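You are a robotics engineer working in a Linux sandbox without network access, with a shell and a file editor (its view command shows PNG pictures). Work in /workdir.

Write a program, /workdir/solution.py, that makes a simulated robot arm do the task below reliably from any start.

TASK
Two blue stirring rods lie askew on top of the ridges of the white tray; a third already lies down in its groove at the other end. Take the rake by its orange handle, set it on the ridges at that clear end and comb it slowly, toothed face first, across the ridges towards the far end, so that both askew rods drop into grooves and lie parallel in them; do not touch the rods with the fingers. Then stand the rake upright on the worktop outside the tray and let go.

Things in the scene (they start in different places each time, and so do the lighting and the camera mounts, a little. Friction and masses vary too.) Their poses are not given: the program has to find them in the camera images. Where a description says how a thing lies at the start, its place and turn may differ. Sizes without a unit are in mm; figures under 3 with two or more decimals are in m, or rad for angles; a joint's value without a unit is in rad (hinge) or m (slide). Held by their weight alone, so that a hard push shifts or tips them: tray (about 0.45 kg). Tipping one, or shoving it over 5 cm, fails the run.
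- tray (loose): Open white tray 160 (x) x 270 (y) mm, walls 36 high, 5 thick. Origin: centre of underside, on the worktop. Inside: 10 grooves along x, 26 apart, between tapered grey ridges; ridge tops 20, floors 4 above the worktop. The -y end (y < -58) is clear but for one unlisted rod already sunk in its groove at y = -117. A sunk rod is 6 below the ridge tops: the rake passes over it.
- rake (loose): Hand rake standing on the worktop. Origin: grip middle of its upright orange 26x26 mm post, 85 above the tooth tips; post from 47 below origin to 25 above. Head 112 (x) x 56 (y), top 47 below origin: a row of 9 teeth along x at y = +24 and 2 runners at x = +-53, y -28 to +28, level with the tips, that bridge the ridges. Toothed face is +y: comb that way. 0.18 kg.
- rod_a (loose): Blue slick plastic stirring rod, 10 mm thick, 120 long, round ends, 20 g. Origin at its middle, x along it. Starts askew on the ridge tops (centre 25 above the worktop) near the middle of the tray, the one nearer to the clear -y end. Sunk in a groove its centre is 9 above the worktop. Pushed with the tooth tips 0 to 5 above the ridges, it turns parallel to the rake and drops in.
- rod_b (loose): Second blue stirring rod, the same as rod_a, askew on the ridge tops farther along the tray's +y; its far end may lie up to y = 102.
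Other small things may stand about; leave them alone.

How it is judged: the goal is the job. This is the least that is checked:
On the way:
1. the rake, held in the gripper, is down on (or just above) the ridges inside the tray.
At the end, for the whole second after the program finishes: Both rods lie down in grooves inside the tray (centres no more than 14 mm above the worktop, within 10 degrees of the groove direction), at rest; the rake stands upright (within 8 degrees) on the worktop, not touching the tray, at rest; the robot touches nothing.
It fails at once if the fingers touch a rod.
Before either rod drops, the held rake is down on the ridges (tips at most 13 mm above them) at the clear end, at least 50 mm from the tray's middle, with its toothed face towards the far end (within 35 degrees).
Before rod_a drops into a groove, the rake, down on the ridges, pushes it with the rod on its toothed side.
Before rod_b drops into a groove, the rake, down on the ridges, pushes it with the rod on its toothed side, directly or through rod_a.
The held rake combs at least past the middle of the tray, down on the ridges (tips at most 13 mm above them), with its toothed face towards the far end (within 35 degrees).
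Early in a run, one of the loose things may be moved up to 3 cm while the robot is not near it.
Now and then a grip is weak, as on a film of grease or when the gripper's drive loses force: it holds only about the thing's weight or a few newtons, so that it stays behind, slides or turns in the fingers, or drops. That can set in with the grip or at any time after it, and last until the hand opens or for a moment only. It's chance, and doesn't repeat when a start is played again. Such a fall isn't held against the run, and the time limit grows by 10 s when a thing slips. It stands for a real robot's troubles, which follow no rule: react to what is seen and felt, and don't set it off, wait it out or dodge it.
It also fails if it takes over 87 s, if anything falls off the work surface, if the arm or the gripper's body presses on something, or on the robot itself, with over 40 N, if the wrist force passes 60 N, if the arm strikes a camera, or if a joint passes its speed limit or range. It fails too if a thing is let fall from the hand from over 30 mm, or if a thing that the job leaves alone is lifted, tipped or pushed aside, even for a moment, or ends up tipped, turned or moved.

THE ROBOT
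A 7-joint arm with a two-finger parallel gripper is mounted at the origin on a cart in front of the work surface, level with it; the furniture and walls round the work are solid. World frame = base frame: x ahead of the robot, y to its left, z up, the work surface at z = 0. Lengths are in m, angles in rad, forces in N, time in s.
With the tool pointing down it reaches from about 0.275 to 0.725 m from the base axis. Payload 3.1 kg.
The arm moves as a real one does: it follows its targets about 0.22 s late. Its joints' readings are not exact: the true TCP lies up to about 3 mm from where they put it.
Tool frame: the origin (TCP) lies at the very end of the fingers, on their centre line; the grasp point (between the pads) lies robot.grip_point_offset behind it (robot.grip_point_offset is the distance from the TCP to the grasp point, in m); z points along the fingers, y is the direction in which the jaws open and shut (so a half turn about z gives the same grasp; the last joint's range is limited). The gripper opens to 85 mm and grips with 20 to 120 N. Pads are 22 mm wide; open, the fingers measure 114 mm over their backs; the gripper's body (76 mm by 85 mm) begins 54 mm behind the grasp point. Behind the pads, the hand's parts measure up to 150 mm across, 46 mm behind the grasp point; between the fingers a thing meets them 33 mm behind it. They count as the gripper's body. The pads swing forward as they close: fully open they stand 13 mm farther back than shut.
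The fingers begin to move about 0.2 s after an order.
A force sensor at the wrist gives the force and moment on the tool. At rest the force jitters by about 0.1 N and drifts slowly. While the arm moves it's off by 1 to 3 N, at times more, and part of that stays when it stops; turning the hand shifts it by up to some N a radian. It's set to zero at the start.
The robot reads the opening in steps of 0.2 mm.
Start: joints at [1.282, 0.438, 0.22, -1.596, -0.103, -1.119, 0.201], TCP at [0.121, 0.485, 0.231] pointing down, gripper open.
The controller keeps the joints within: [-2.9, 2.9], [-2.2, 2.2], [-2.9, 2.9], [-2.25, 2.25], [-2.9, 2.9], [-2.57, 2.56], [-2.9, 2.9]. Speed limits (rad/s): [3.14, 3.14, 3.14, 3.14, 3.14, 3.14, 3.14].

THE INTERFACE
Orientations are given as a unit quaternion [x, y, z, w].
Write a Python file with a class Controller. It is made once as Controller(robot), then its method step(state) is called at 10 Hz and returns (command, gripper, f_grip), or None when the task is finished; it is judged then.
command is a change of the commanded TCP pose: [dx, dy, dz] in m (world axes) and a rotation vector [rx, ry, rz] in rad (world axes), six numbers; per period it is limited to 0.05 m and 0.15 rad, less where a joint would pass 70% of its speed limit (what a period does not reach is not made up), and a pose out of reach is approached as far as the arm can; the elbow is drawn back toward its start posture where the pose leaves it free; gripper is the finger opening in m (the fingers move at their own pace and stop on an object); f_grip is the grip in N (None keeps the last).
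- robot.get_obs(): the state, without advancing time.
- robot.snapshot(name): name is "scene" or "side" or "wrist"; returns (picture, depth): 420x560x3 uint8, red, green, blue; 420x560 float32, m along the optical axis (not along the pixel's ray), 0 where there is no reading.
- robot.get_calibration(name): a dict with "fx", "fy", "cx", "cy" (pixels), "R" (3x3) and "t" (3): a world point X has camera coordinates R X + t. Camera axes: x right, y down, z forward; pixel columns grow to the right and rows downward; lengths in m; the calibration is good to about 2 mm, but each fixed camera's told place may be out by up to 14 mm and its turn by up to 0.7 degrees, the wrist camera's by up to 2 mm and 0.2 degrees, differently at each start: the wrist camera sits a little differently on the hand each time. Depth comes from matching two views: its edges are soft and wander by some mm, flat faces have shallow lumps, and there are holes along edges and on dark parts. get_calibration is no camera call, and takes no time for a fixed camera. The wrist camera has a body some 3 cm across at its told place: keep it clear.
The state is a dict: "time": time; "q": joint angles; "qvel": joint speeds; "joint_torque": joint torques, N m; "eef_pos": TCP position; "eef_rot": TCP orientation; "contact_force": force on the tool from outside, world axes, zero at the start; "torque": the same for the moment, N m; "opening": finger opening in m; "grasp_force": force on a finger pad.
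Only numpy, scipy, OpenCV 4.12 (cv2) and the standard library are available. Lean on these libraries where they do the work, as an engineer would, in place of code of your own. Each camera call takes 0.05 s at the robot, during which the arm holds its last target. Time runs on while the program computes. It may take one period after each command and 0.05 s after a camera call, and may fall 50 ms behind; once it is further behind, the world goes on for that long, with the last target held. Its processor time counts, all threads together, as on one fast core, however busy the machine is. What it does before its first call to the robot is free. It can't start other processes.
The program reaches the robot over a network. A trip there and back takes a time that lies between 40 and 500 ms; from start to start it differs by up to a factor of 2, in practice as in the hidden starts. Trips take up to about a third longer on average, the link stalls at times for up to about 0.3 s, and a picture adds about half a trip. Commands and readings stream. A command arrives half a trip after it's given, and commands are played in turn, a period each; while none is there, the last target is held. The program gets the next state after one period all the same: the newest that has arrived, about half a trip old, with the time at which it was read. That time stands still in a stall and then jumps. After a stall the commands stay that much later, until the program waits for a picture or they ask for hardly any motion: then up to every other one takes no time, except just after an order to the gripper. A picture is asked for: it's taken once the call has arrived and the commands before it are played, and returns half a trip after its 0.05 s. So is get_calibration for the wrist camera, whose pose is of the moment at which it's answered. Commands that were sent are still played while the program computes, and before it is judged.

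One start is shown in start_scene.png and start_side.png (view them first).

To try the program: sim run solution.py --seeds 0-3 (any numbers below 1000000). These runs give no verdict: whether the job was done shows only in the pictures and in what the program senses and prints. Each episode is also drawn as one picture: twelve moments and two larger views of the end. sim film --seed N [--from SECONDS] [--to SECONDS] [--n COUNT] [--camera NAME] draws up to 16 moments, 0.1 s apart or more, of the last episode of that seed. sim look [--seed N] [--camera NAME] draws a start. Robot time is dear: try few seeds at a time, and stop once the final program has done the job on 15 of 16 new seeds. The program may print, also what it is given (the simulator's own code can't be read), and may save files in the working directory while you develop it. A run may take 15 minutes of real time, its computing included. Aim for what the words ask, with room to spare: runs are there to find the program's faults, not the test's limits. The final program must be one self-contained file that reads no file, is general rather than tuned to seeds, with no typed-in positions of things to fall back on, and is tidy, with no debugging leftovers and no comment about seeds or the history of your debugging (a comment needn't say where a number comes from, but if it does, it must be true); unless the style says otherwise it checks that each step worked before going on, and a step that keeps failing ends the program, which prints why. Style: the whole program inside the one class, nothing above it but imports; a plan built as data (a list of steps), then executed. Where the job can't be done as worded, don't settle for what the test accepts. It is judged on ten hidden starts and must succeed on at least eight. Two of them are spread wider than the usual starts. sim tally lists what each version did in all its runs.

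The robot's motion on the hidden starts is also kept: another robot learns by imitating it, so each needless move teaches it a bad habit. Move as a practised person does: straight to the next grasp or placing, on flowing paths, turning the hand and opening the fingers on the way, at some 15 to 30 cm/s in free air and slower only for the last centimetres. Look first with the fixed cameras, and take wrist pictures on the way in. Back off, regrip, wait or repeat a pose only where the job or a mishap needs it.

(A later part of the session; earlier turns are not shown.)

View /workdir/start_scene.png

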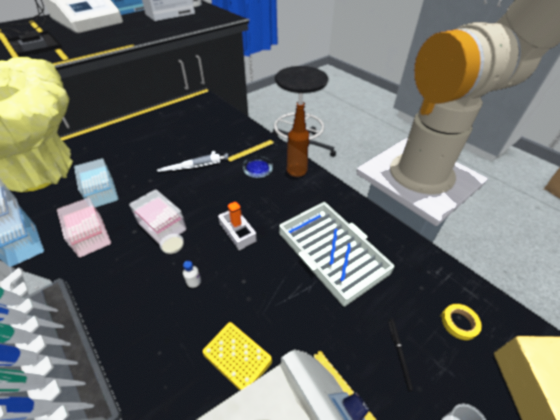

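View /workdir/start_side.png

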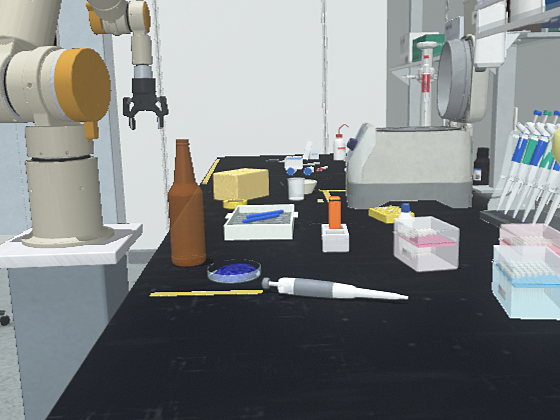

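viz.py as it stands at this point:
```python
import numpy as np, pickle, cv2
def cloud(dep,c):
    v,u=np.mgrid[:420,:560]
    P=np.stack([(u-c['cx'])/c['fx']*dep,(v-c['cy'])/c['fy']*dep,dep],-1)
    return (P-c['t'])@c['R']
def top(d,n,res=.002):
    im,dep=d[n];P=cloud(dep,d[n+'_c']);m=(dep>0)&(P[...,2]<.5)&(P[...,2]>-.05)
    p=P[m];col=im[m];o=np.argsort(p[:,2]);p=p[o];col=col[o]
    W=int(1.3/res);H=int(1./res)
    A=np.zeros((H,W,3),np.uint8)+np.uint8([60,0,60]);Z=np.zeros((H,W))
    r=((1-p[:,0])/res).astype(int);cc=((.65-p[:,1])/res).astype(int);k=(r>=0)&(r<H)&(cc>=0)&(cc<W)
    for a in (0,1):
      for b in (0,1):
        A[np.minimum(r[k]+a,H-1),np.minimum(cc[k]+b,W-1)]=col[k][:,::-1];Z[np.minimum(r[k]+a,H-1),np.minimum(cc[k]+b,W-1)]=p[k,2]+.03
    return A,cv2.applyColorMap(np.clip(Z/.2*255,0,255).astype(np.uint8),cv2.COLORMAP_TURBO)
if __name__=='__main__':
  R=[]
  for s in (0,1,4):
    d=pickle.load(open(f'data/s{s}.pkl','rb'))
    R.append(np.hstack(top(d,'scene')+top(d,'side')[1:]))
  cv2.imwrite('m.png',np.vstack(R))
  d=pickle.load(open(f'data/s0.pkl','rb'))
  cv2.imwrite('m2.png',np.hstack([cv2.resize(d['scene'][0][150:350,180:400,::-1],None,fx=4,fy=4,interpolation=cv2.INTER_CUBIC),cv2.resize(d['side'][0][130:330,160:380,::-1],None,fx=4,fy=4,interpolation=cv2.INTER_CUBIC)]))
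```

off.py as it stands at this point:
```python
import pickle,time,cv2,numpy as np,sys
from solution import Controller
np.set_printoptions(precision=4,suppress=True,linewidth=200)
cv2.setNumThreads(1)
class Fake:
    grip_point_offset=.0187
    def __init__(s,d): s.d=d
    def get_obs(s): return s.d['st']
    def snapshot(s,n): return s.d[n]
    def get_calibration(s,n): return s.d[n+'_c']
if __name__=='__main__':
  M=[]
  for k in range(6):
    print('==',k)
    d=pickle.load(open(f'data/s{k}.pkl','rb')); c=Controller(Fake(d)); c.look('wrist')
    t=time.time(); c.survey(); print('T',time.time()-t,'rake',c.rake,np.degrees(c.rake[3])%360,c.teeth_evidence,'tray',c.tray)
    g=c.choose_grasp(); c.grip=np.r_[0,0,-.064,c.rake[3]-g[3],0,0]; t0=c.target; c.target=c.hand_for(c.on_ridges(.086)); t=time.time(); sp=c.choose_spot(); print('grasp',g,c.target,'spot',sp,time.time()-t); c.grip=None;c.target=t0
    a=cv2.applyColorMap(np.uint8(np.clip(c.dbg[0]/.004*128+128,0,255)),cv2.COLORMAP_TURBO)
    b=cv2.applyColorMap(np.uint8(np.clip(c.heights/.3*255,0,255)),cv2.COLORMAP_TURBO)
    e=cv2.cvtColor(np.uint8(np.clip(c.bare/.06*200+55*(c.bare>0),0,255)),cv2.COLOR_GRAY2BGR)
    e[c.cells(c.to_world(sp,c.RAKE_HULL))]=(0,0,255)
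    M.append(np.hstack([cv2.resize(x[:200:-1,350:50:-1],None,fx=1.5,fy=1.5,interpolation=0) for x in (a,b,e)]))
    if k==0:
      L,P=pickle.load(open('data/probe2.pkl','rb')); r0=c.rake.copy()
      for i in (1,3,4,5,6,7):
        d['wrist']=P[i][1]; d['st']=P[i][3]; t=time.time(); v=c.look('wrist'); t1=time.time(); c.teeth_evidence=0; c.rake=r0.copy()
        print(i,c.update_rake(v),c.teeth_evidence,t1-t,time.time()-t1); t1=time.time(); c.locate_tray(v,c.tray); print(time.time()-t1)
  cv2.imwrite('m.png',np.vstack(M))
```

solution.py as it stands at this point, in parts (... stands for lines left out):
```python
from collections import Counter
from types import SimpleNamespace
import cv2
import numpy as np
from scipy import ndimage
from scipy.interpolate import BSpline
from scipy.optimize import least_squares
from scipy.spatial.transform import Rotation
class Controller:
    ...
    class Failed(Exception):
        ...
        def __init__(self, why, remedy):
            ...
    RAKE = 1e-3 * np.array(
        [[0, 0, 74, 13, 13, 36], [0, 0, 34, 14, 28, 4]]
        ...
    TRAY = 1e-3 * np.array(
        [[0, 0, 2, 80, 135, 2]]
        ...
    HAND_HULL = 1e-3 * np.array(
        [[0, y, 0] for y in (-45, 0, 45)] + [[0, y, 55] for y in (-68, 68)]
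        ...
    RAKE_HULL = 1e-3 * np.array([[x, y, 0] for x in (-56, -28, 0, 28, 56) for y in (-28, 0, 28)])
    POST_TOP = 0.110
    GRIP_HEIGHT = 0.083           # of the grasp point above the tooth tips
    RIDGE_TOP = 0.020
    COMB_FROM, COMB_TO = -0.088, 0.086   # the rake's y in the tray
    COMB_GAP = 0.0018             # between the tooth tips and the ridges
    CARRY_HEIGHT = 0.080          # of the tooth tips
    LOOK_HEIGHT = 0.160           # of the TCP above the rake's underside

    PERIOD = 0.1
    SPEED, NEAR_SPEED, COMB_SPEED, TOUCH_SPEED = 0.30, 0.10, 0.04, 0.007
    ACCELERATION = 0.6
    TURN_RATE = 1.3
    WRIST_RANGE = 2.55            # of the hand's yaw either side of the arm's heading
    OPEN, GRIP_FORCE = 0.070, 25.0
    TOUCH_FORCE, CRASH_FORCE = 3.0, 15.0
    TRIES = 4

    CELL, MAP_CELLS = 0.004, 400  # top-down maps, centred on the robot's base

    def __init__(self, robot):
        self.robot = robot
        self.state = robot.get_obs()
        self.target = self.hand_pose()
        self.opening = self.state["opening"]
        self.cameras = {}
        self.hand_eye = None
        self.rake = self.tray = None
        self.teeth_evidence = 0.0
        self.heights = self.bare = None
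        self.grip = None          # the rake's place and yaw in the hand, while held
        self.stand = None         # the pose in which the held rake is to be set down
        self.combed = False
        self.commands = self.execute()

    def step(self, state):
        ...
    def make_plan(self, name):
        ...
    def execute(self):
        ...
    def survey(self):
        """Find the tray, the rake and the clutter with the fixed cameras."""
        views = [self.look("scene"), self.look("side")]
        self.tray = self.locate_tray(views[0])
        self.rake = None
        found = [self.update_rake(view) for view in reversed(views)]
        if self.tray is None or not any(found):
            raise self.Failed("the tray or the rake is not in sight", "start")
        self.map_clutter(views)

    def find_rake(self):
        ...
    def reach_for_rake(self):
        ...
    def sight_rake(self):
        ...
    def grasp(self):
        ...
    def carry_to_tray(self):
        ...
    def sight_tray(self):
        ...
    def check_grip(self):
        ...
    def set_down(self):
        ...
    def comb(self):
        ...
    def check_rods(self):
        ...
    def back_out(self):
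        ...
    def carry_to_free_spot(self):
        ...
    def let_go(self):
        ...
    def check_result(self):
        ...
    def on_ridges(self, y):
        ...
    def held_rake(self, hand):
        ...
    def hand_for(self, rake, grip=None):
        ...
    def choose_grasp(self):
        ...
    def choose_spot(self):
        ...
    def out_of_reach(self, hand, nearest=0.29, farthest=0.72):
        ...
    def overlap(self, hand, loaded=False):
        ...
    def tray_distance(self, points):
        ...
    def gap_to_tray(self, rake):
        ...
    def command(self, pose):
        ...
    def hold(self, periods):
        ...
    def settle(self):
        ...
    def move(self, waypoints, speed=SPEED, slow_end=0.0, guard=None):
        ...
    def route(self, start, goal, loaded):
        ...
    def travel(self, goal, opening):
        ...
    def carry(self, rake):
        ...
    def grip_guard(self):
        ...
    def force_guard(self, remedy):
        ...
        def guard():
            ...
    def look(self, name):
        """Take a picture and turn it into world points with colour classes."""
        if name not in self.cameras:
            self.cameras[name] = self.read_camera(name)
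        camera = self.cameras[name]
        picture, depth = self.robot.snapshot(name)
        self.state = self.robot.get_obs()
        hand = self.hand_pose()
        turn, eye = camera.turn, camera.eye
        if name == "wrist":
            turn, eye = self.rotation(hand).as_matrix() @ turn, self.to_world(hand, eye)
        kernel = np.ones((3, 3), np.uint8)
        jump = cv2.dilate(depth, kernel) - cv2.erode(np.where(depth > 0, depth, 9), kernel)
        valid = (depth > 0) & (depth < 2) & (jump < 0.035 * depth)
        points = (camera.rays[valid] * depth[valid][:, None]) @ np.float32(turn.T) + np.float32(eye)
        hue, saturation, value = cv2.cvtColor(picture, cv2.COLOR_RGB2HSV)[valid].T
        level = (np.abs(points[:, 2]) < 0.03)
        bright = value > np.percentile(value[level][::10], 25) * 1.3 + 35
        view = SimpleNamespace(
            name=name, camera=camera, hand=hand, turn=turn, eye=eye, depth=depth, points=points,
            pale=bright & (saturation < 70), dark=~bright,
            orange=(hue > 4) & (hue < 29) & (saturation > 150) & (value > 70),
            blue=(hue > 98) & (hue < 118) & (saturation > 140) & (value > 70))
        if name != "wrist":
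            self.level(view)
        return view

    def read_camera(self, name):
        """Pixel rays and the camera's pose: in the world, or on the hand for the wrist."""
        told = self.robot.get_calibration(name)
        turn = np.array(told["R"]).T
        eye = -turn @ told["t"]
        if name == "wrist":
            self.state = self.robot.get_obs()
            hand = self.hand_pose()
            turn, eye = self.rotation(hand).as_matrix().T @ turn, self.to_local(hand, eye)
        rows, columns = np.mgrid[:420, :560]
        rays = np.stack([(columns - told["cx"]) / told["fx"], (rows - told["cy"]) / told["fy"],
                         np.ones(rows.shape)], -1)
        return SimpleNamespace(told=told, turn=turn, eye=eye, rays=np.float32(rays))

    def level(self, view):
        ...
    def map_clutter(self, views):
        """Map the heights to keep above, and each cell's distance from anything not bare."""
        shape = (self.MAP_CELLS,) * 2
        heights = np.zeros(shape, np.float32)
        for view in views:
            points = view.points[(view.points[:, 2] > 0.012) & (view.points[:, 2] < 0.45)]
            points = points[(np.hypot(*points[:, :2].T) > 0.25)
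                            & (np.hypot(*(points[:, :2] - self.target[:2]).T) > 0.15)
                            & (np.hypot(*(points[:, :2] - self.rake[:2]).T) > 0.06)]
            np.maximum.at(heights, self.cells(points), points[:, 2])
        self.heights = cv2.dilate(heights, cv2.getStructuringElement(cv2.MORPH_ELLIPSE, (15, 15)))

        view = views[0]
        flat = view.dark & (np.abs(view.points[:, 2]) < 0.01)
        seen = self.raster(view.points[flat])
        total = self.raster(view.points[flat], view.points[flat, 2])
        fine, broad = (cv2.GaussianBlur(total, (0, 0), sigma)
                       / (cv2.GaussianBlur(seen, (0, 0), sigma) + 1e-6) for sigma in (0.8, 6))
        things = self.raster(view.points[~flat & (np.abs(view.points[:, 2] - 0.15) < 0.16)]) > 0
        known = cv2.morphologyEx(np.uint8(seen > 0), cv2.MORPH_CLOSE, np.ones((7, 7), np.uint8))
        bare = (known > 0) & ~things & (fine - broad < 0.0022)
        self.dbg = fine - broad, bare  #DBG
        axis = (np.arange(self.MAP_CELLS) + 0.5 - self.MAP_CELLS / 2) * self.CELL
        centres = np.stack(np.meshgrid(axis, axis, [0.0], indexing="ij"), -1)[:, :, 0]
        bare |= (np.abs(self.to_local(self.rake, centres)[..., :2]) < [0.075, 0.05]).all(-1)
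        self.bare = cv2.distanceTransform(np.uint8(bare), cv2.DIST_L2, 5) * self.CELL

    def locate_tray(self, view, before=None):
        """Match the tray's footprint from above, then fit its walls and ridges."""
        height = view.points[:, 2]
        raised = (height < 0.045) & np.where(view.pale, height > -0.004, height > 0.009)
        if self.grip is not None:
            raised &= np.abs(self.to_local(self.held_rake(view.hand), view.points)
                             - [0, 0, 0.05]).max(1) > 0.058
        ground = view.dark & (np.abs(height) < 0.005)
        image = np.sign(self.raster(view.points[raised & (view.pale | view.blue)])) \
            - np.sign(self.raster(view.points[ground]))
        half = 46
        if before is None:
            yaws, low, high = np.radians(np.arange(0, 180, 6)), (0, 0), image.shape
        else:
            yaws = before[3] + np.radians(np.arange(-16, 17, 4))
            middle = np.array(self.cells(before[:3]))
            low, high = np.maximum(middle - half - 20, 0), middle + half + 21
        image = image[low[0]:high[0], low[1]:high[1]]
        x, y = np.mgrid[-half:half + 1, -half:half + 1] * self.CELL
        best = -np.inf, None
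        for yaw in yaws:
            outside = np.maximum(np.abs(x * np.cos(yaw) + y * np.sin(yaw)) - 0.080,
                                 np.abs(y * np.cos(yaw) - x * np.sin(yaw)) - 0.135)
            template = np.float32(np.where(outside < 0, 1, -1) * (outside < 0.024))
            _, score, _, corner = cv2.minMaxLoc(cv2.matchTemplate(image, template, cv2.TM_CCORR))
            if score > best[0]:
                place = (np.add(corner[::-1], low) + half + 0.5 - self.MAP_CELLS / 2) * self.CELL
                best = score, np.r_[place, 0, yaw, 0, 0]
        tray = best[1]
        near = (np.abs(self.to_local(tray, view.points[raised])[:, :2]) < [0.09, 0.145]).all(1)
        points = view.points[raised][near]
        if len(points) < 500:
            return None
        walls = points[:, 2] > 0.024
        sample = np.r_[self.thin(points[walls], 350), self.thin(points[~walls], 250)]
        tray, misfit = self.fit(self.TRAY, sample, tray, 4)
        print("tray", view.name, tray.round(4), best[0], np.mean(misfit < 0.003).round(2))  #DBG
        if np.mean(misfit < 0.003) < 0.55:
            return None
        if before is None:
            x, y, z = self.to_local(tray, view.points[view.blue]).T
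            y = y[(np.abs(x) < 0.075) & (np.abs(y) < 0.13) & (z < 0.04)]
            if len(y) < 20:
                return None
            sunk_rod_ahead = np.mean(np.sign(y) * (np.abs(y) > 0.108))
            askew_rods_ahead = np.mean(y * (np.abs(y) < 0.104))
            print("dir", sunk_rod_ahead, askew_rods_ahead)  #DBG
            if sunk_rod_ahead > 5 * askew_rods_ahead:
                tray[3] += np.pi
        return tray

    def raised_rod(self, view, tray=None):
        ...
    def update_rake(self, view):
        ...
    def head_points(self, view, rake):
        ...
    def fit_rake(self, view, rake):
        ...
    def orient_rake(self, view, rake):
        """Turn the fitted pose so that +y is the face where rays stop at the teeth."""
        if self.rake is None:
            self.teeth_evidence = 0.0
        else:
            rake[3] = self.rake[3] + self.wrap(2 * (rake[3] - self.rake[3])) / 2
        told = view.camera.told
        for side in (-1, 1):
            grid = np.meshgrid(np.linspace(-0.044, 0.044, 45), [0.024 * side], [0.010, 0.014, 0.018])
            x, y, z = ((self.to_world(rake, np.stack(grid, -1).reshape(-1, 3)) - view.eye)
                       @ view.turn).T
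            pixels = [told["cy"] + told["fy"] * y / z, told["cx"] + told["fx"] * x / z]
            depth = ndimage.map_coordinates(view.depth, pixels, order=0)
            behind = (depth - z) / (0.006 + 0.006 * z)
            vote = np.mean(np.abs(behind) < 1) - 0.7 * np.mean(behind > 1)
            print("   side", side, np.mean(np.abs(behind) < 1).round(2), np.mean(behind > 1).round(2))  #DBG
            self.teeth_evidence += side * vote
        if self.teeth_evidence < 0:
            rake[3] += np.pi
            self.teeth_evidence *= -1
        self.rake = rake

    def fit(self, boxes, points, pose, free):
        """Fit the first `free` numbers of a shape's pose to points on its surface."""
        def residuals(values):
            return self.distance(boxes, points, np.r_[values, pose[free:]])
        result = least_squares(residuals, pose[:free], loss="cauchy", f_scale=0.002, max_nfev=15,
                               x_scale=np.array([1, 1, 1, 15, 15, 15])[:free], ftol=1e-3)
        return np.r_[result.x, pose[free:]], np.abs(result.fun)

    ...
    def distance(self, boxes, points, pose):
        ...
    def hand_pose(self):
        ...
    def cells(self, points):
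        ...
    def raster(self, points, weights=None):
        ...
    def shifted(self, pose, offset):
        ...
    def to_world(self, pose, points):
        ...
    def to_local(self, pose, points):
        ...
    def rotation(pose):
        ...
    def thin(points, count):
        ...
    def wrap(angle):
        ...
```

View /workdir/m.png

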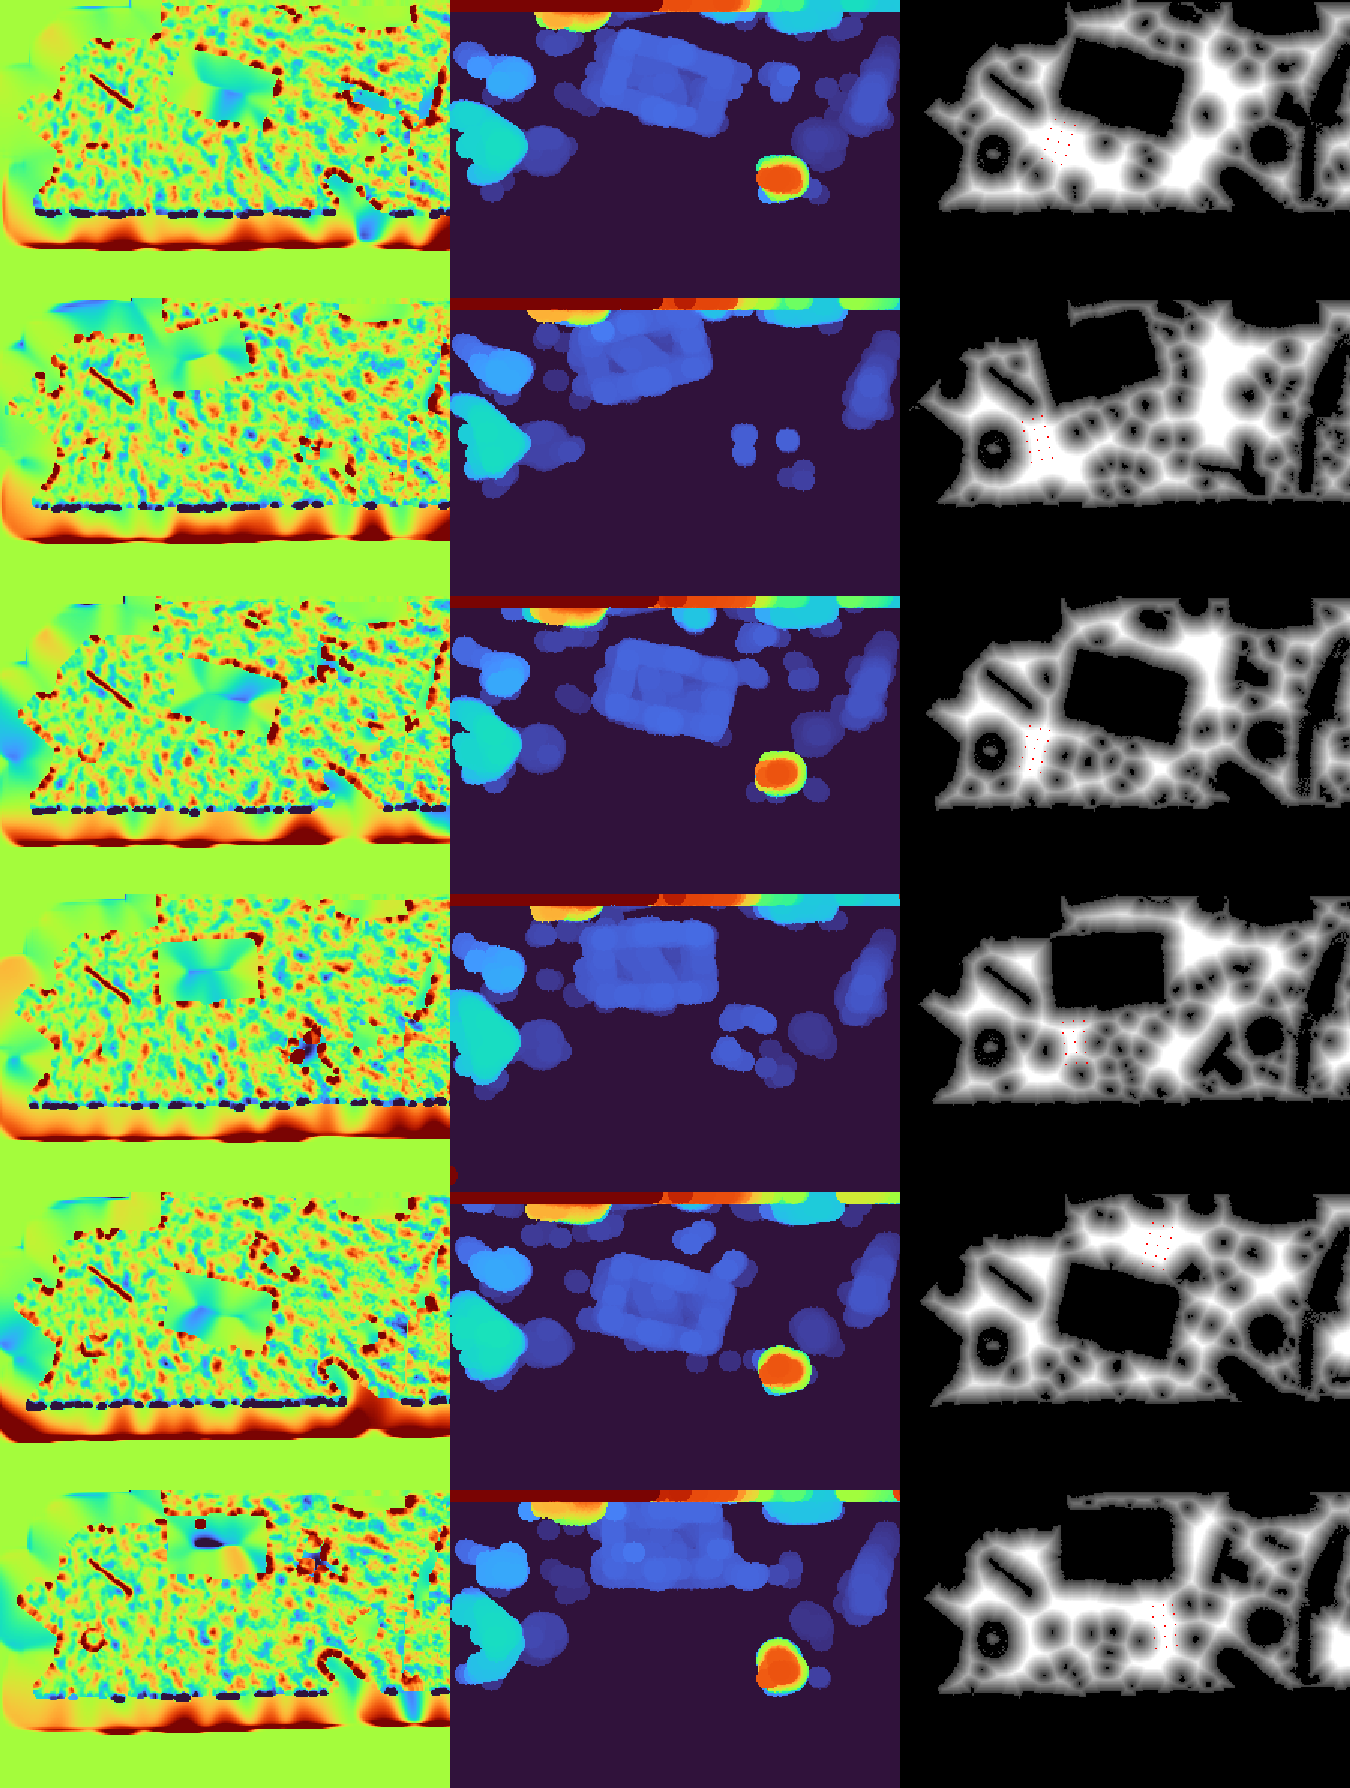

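```bash
cd /workdir; python3 - <<'E'
s=open('solution.py').read()
a=s.index("        told = view.camera.told\n"); b=s.index("        if self.teeth_evidence < 0:")
s=s[:a]+'''        self.teeth_evidence += self.teeth_vote(view, rake, 1) - self.teeth_vote(view, rake, -1)
'''+s[b:]
s=s.replace('''    def fit(self, boxes''','''    def teeth_vote(self, view, rake, side):
        """Positive if rays stop at one long face of the head, negative if they pass."""
        grid = np.meshgrid(np.linspace(-0.046, 0.046, 47), [0.024 * side], [0.009, 0.013, 0.017])
        spots = self.to_world(rake, np.stack(grid, -1).reshape(-1, 3))
        back = (view.eye - spots) / np.linalg.norm(view.eye - spots, axis=1)[:, None]
        rays = spots + np.arange(-0.02, 0.11, 0.005)[:, None, None] * back
        clear = self.distance(self.RAKE, rays.reshape(-1, 3), rake).reshape(rays.shape[:2]).min(0)
        x, y, z = ((spots[clear > 0.002] - view.eye) @ view.turn).T
        told = view.camera.told
        pixels = [told["cy"] + told["fy"] * y / z, told["cx"] + told["fx"] * x / z]
        behind = (ndimage.map_coordinates(view.depth, pixels, order=0) - z) / (0.005 + 0.008 * z)
        print("   side", side, len(z), np.sum(np.abs(behind) < 1), np.sum(behind > 1))  #DBG
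        return (np.sum(np.abs(behind) < 1) - 0.7 * np.sum(behind > 1)) / len(spots)

    def fit(self, boxes''')
s=s.replace("CELL, MAP_CELLS = 0.004, 400","CELL, MAP_CELLS = 0.004, 440")
s=s.replace('''            points = points[(np.hypot(*points[:, :2].T) > 0.25)
''','''            points = points[(np.abs(np.hypot(*points[:, :2].T) - 0.56) < 0.31)
''')
s=s.replace('''        bare = (known > 0) & ~things & (fine - broad < 0.0022)
''','''        bumps = ndimage.label(fine - broad > 0.002)[0]
        things |= (bumps > 0) & (np.bincount(bumps.ravel()) > 16)[bumps] | (fine - broad > 0.0035)
        bare = (known > 0) & ~things
''')
open('solution.py','w').write(s)
E
OMP_NUM_THREADS=1 OPENBLAS_NUM_THREADS=1 python3 off.py | grep -E "side|==|^T|True"
cat > v3.py <<'E'
from off import *
d=pickle.load(open(f'data/s0.pkl','rb')); c=Controller(Fake(d)); c.look('wrist'); c.survey()
L,P=pickle.load(open('data/probe2.pkl','rb'))
A=np.zeros((900,1500,3),np.uint8)
def plot(p,i,j,o,sc,boxes):
    for b in boxes: cv2.rectangle(A,(int(o[0]+(b[i]-b[3+i])*sc),int(o[1]-(b[j]-b[3+j])*sc)),(int(o[0]+(b[i]+b[3+i])*sc),int(o[1]-(b[j]+b[3+j])*sc)),(0,0,200))
    A[np.clip((o[1]-p[:,j]*sc).astype(int),0,899),np.clip((o[0]+p[:,i]*sc).astype(int),0,1499)]=255
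d['wrist']=P[1][1]; d['st']=P[1][3]; v=c.look('wrist'); t=c.locate_tray(v,c.tray); p=c.to_local(t,v.points)
plot(p[(abs(p[:,0])<.06)&(abs(p[:,1])<.15)&(p[:,2]<.05)],1,2,(750,220),5000,c.TRAY)
for k,i in enumerate((4,5)):
  d['wrist']=P[i][1]; d['st']=P[i][3]; v=c.look('wrist'); c.update_rake(v); p=c.to_local(c.rake,v.points); p=p[(abs(p[:,0])<.065)&(abs(p[:,1])<.04)&(p[:,2]<.12)]
  plot(p,1,2,(150+750*k,850),4000,c.RAKE); plot(p,0,2,(520+750*k,850),3600,c.RAKE)
cv2.imwrite('m2.png',A)
E
python3 v3.py >/dev/null
```

View /workdir/m2.png

View /workdir/m.png

```text
== 0
rake side [ 0.5664 -0.3388  0.001   1.2367  0.      0.    ] 327 400 [0.108 0.051 0.021]
   side 1 0 0 0
   side -1 75 0 75
   side 1 0 0 0
   side -1 0 0 0
T 0.20284318923950195 rake [ 0.5552 -0.3397  0.0005  1.1646  0.      0.    ] 66.72458108942816 0.3723404255319149 tray [0.5841 0.024  0.0059 5.9759 0.     0.    ]
   side 1 0 0 0
   side -1 0 0 0
3 True 0.0 0.011139631271362305 0.04213547706604004
   side 1 135 68 22
   side -1 68 2 48
4 True 0.5971631205673759 0.01225423812866211 0.0431060791015625
   side 1 18 14 3
   side -1 0 0 0
5 True 0.08439716312056737 0.011114120483398438 0.038277387619018555
   side 1 0 0 0
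   side -1 0 0 0
6 True 0.0 0.011363029479980469 0.045417070388793945
== 1
rake side [ 0.4048 -0.2363 -0.0035  1.4059  0.      0.    ] 320 400 [0.115 0.055 0.024]
   side 1 0 0 0
   side -1 75 37 3
   side 1 119 47 48
   side -1 37 32 0
T 0.18019962310791016 rake [ 0.4024 -0.2378 -0.0031  4.5567  0.      0.    ] 261.08218211280126 0.11560283687943265 tray [0.6561 0.0863 0.0054 0.2699 0.     0.    ]
== 2
rake side [ 0.6452 -0.2451  0.      2.9206  0.      0.    ] 233 400 [0.108 0.061 0.02 ]
   side 1 138 2 112
   side -1 47 38 0
   side 1 137 136 1
   side -1 77 32 36
T 0.2018568515777588 rake [ 0.6346 -0.2489 -0.0025  6.0782  0.      0.    ] 348.2537644194884 1.722695035460993 tray [0.5479 0.0131 0.0067 6.0442 0.     0.    ]
== 3
rake side [ 0.4198 -0.1821 -0.0041  2.5688  0.      0.    ] 284 400 [0.117 0.06  0.023]
   side 1 123 118 2
   side -1 30 0 0
   side 1 84 77 0
   side -1 138 33 59
T 0.20068120956420898 rake [ 0.4129 -0.1919 -0.0019  2.5149  0.      0.    ] 144.09120684656608 1.4319148936170212 tray [0.6119 0.0603 0.005  0.075  0.     0.    ]
== 4
rake side [ 0.6355 -0.098   0.0002  0.7705  0.      0.    ] 281 400 [0.116 0.061 0.021]
   side 1 0 0 0
   side -1 114 2 100
   side 1 0 0 0
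   side -1 0 0 0
T 0.21540260314941406 rake [ 0.6396 -0.0947 -0.0011  0.7984  0.      0.    ] 45.742440062720746 0.48226950354609927 tray [0.5006 0.0333 0.0061 6.0465 0.     0.    ]
== 5
rake side [ 0.6151 -0.2003 -0.0022  2.8     0.      0.    ] 249 400 [0.114 0.062 0.023]
   side 1 135 74 45
   side -1 86 0 0
   side 1 84 81 2
   side -1 139 35 92
T 0.1851959228515625 rake [ 0.6379 -0.1996 -0.0007  2.8219  0.      0.    ] 161.6818431698676 1.0744680851063828 tray [0.6679 0.0397 0.006  0.0237 0.     0.    ]
```

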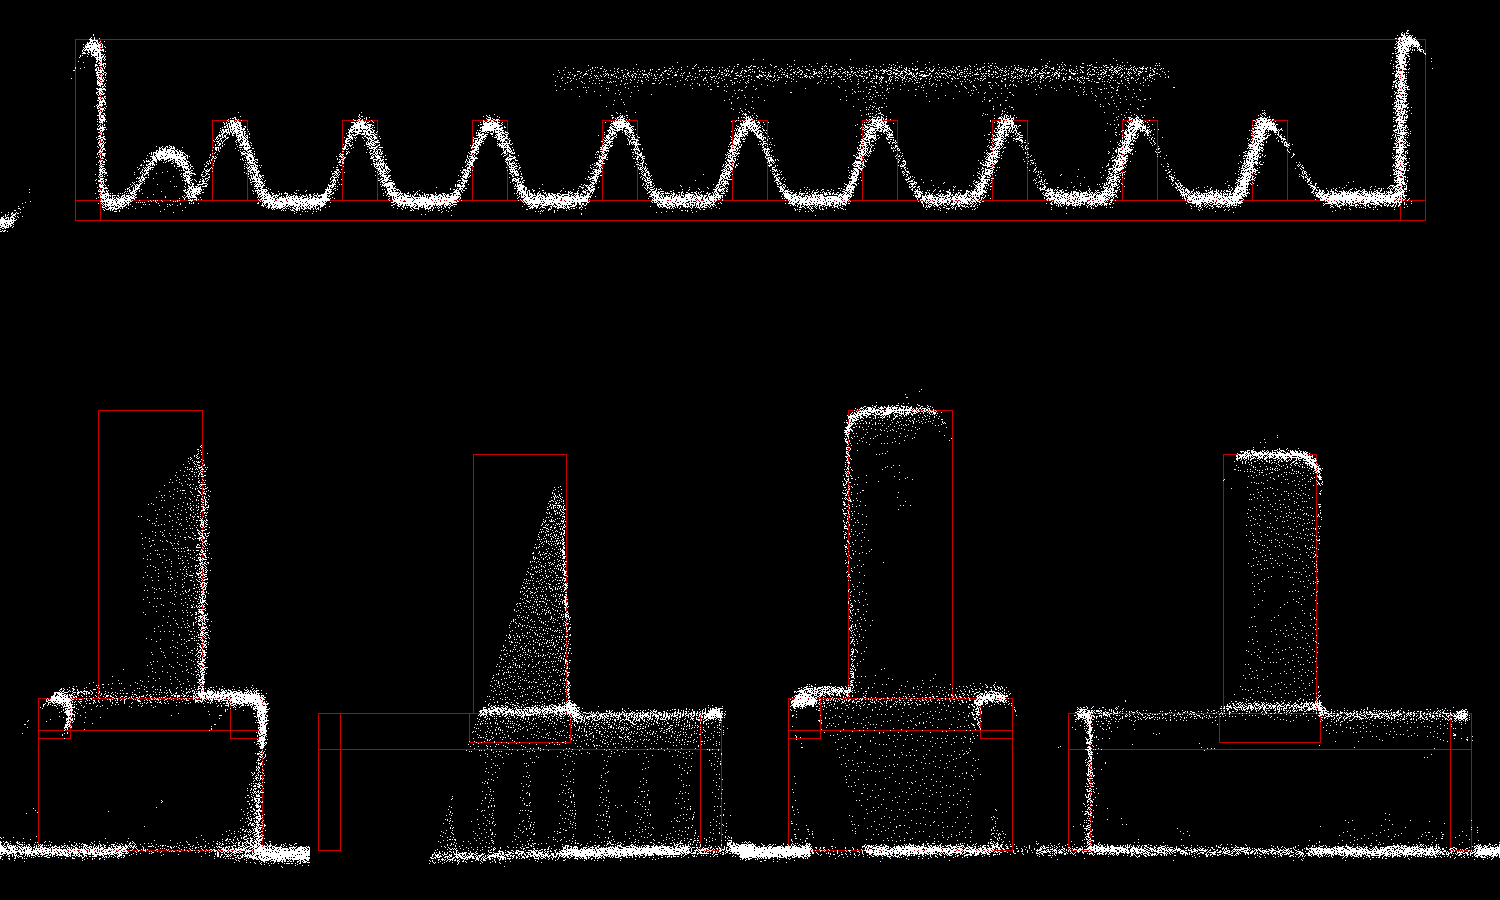

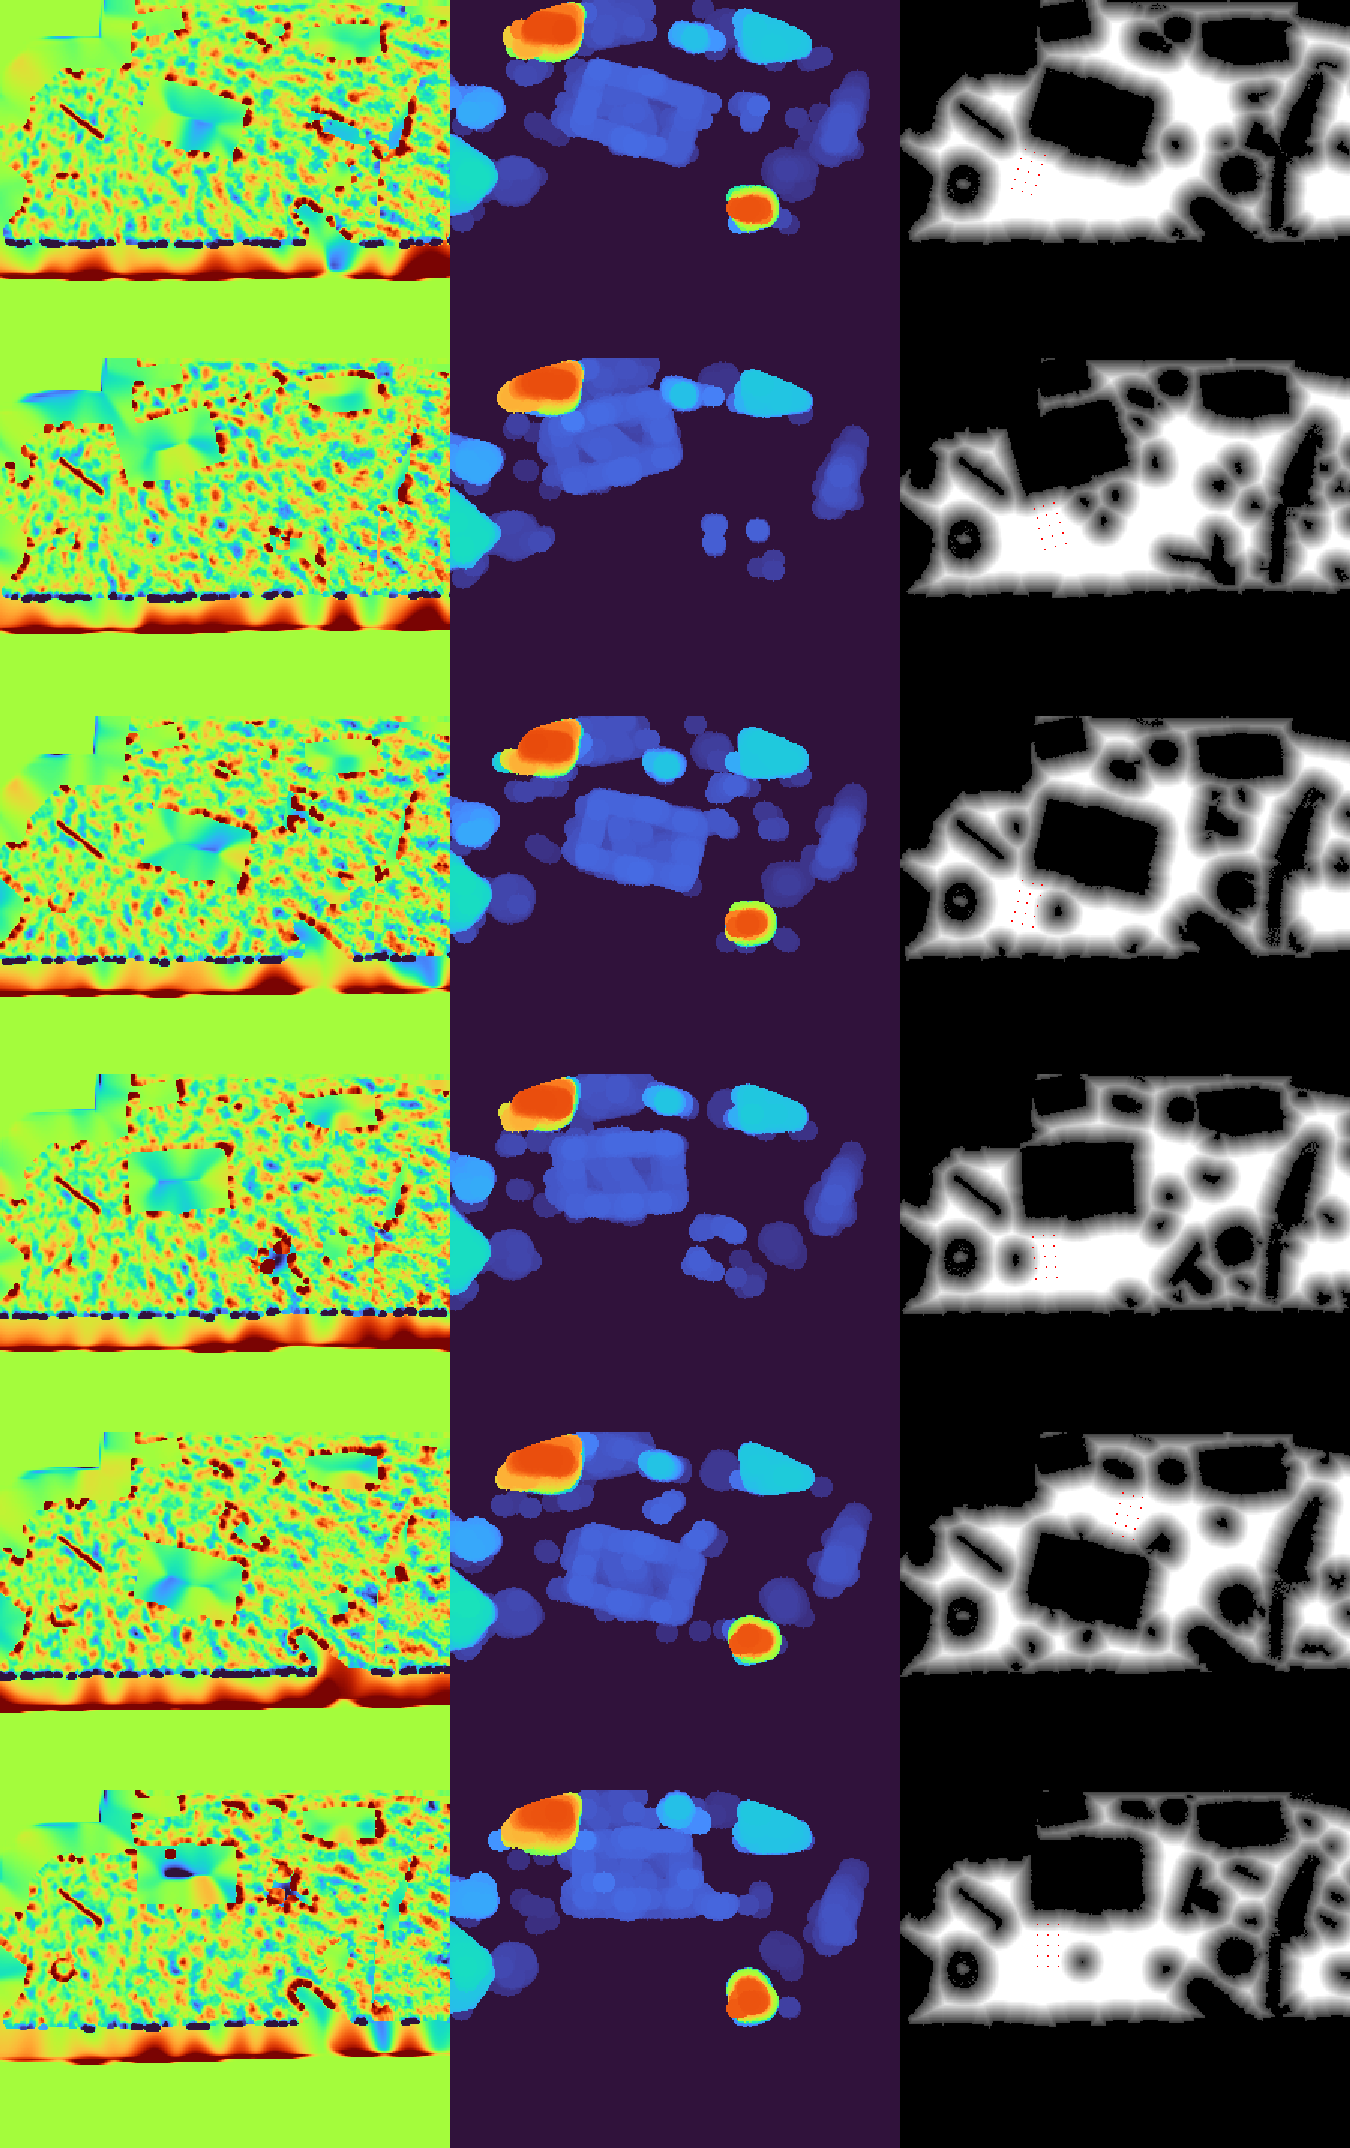

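```bash
cd /workdir; python3 - <<'E'
s=open('solution.py').read()
s=s.replace("CELL, MAP_CELLS = 0.004, 440","CELL, MAP_CELLS = 0.004, 500")
s=s.replace("yaws, low, high = np.radians(np.arange(0, 180, 6)), (0, 0), image.shape","yaws = np.radians(np.arange(0, 180, 6))\n            low, high = self.cells(np.array([0.1, -0.7])), self.cells(np.array([1.0, 0.7]))")
s=s.replace('''        hue, saturation, value = cv2.cvtColor(picture, cv2.COLOR_RGB2HSV)[valid].T
        level = (np.abs(points[:, 2]) < 0.03)
        bright = value > np.percentile(value[level][::10], 25) * 1.3 + 35
''','''        colours = cv2.cvtColor(picture, cv2.COLOR_RGB2HSV)
        hue, saturation, value = colours[valid].T
        worktop = np.percentile(value[np.abs(points[:, 2]) < 0.03][::10], 25)
        bright = value > 1.3 * worktop + 35
''')
s=s.replace("            pale=bright &","            lit=colours[..., 2] > 1.3 * worktop + 15, pale=bright &")
a=s.index('''        print("   side"'''); b=s.index("    def fit(self, boxes")
s=s[:a]+'''        lit = ndimage.map_coordinates(view.lit, pixels, order=0)
        stopped = np.sum((np.abs(behind) < 1) & lit)
        passed = np.sum((behind > 1) | (np.abs(behind) < 1) & ~lit)
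        print("   side", side, len(z), stopped, passed)  #DBG
        return (stopped - 0.6 * passed) / len(spots)

'''+s[b:]
s=s.replace("np.arange(-0.02, 0.11, 0.005)","np.arange(-0.04, 0.11, 0.005)")
s=s.replace('''        self.target = self.hand_pose()
''','''        self.target = np.r_[self.hand_pose()[:4], 0, 0]
''')
s=s.replace('''        if name == "wrist":
            turn, eye = self.rotation(hand).as_matrix() @ turn''','''        if name == "wrist":
            self.target[:4] = hand[:4]
            turn, eye = self.rotation(hand).as_matrix() @ turn''')
s=s.replace('''        views = [self.look("scene"), self.look("side")]
''','''        self.cameras = {name: self.read_camera(name) for name in ("wrist", "scene", "side")}
        views = [self.look("scene"), self.look("side")]
''')
s=s.replace('''        if name not in self.cameras:
            self.cameras[name] = self.read_camera(name)
''','')
s=s.replace("        self.hand_eye = None\n","")
s=s.replace("OPEN, GRIP_FORCE = 0.070","OPEN, GRIP_FORCE = 0.058")
open('solution.py','w').write(s)
E
sed -i "s/c.look('wrist')$//; s/c=Controller(Fake(d)); $/c=Controller(Fake(d))/" off.py
OMP_NUM_THREADS=1 OPENBLAS_NUM_THREADS=1 python3 off.py | grep -E "side|==|^T|True"
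cat > devtail.py <<'E'

import pickle, os
_Base=Controller
class _Spy:
    def __init__(s,r): s.r=r; s.grip_point_offset=r.grip_point_offset; s.pics=[]; s.cal={}
    def get_obs(s): return s.r.get_obs()
    def get_calibration(s,n): c=s.r.get_calibration(n); s.cal[n]=(c,s.r.get_obs()); return c
    def snapshot(s,n): p=s.r.snapshot(n); s.pics.append((n,p,s.r.get_obs())); return p
class Controller(_Base):
    def __init__(s,r):
        np.set_printoptions(precision=4,suppress=True,linewidth=200)
        s.log=[]; s.cur=''; _Base.__init__(s,_Spy(r))
    def make_plan(s,name):
        def w(f):
            def g():
                s.cur=f.__name__; print('>%.1f %s'%(s.state['time'],s.cur)); return f()
            g.__name__=f.__name__; return g
        return [w(f) for f in _Base.make_plan(s,name)]
    def step(s,st):
        o=None
        try:
            o=_Base.step(s,st)
            s.log.append((s.cur,st,s.target.copy(),s.opening))
        finally:
            if o is None:
                f='/workdir/data/r_%d.pkl'%int(s.robot.cal['scene'][0]['t'][0]*1e6); print(f)
                pickle.dump((s.log,s.robot.pics,s.robot.cal),open(f,'wb'))
        return o
E
cat > dev.sh <<'E'
cat solution.py devtail.py $2 > dev.py; sim run dev.py --seeds $1
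E
cat > lg.py <<'E'
import pickle,sys,numpy as np
np.set_printoptions(precision=2,suppress=True,linewidth=220,floatmode='fixed',sign=' ')
L,P,C=pickle.load(open(f'data/r_{sys.argv[1]}.pkl','rb'))
for n,st,t,o in L:
    if float(sys.argv[2])<=st['time']<=float(sys.argv[3]): print('%5.2f %-14s'%(st['time'],n[:14]),t[:3]*1000,st['eef_pos']*1000,st['contact_force'],'%.1f %.1f'%(st['opening']*1000,st['grasp_force']),st['torque'])
E
sh dev.sh 0
```

```text
== 0
rake side [ 0.5664 -0.3388  0.001   1.2367  0.      0.    ] 327 400 [0.108 0.051 0.021]
   side 1 0 0 0
   side -1 48 0 48
   side 1 0 0 0
   side -1 0 0 0
T 0.22303009033203125 rake [ 0.5552 -0.3397  0.0005  1.1646  0.      0.    ] 66.72458108942816 0.20425531914893616 tray [0.5841 0.024  0.0059 5.9759 0.     0.    ]
   side 1 0 0 0
   side -1 0 0 0
3 True 0.0 0.011252641677856445 0.044269561767578125
   side 1 135 64 26
   side -1 68 1 49
4 True 0.5446808510638298 0.011769294738769531 0.04211306571960449
   side 1 18 11 6
   side -1 0 0 0
5 True 0.0524822695035461 0.012345552444458008 0.041684865951538086
   side 1 0 0 0
   side -1 0 0 0
6 True 0.0 0.01095890998840332 0.04737520217895508
== 1
rake side [ 0.4048 -0.2363 -0.0035  1.4059  0.      0.    ] 320 400 [0.115 0.055 0.024]
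   side 1 0 0 0
   side -1 48 1 16
   side 1 37 32 0
   side -1 117 0 93
T 0.19289755821228027 rake [ 0.4024 -0.2378 -0.0031  1.4152  0.      0.    ] 81.08218211280128 0.6836879432624112 tray [0.6561 0.0863 0.0054 0.2699 0.     0.    ]
== 2
rake side [ 0.6452 -0.2451  0.      2.9206  0.      0.    ] 233 400 [0.108 0.061 0.02 ]
   side 1 136 0 112
   side -1 47 27 11
   side 1 137 136 1
   side -1 77 4 64
T 0.22399353981018066 rake [ 0.6346 -0.2489 -0.0025  6.0782  0.      0.    ] 348.2537644194884 1.825531914893617 tray [0.5479 0.0131 0.0067 6.0442 0.     0.    ]
== 3
rake side [ 0.4198 -0.1821 -0.0041  2.5688  0.      0.    ] 284 400 [0.117 0.06  0.023]
   side 1 105 74 28
   side -1 30 0 0
   side 1 84 77 0
   side -1 137 0 91
T 0.2021951675415039 rake [ 0.4129 -0.1919 -0.0019  2.5149  0.      0.    ] 144.09120684656608 1.3390070921985817 tray [0.6119 0.0603 0.005  0.075  0.     0.    ]
== 4
rake side [ 0.6355 -0.098   0.0002  0.7705  0.      0.    ] 281 400 [0.116 0.061 0.021]
   side 1 0 0 0
   side -1 90 1 77
   side 1 0 0 0
   side -1 0 0 0
T 0.2120373249053955 rake [ 0.6396 -0.0947 -0.0011  0.7984  0.      0.    ] 45.742440062720746 0.3205673758865248 tray [0.5006 0.0333 0.0061 6.0465 0.     0.    ]
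== 5
rake side [ 0.6151 -0.2003 -0.0022  2.8     0.      0.    ] 249 400 [0.114 0.062 0.023]
   side 1 129 46 68
   side -1 86 0 0
   side 1 84 60 23
   side -1 138 0 126
T 0.19312596321105957 rake [ 0.6379 -0.1996 -0.0007  2.8219  0.      0.    ] 161.6818431698676 0.9007092198581561 tray [0.6679 0.0397 0.006  0.0237 0.     0.    ]
seed 0: stopped at 12.85 s: the force at the wrist passed 60 N (12.85 s, 0.38 s of it while the program computed)
  peaks (forces smoothed over 0.04 s; joint_speed as a share of its limit): {'wrist_N': 60.51, 'joint_speed': 0.47}
  printed:
    >0.0 survey
    tray scene [0.5845 0.0241 0.0063 2.8222 0.     0.    ] 2779.999755859375 0.84
    dir 0.21428571428571427 -0.02390016696792354
    rake side [ 0.5602 -0.336   0.0009  1.2439  0.      0.    ] 328 400 [0.116 0.06  0.02 ]
       side 1 0 0 0
       side -1 48 2 31
    rake scene [ 0.558  -0.3403 -0.0009  1.1125  0.      0.    ] 237 272 [0.115 0.059 0.032]
       side 1 0 0 0
       side -1 0 0 0
    >0.9 reach_for_rake
    >5.1 sight_rake
    rake wrist [ 0.5692 -0.3502 -0.0002  1.1899  0.0029 -0.0092] 395 400 [0.109 0.057 0.023]
       side 1 19 13 4
       side -1 0 0 0
    >5.5 grasp
    >7.7 carry_to_tray
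    >10.0 sight_tray
    tray wrist [ 0.5827  0.0372 -0.0009  6.0319  0.      0.    ] 956.0 0.83
    >10.4 check_grip
    rake wrist [ 0.5572 -0.0613  0.0836 -0.3144 -0.013   0.0045] 400 400 [0.112 0.056 0.021]
    grip [-0.0008 -0.0009 -0.0617] -0.0026 [ 0.3 -0.8  0.3]
    >10.4 set_down
    >12.2 comb
seed 0 drawn, picture: /workdir/pics/film_8_0.png
1 run
```

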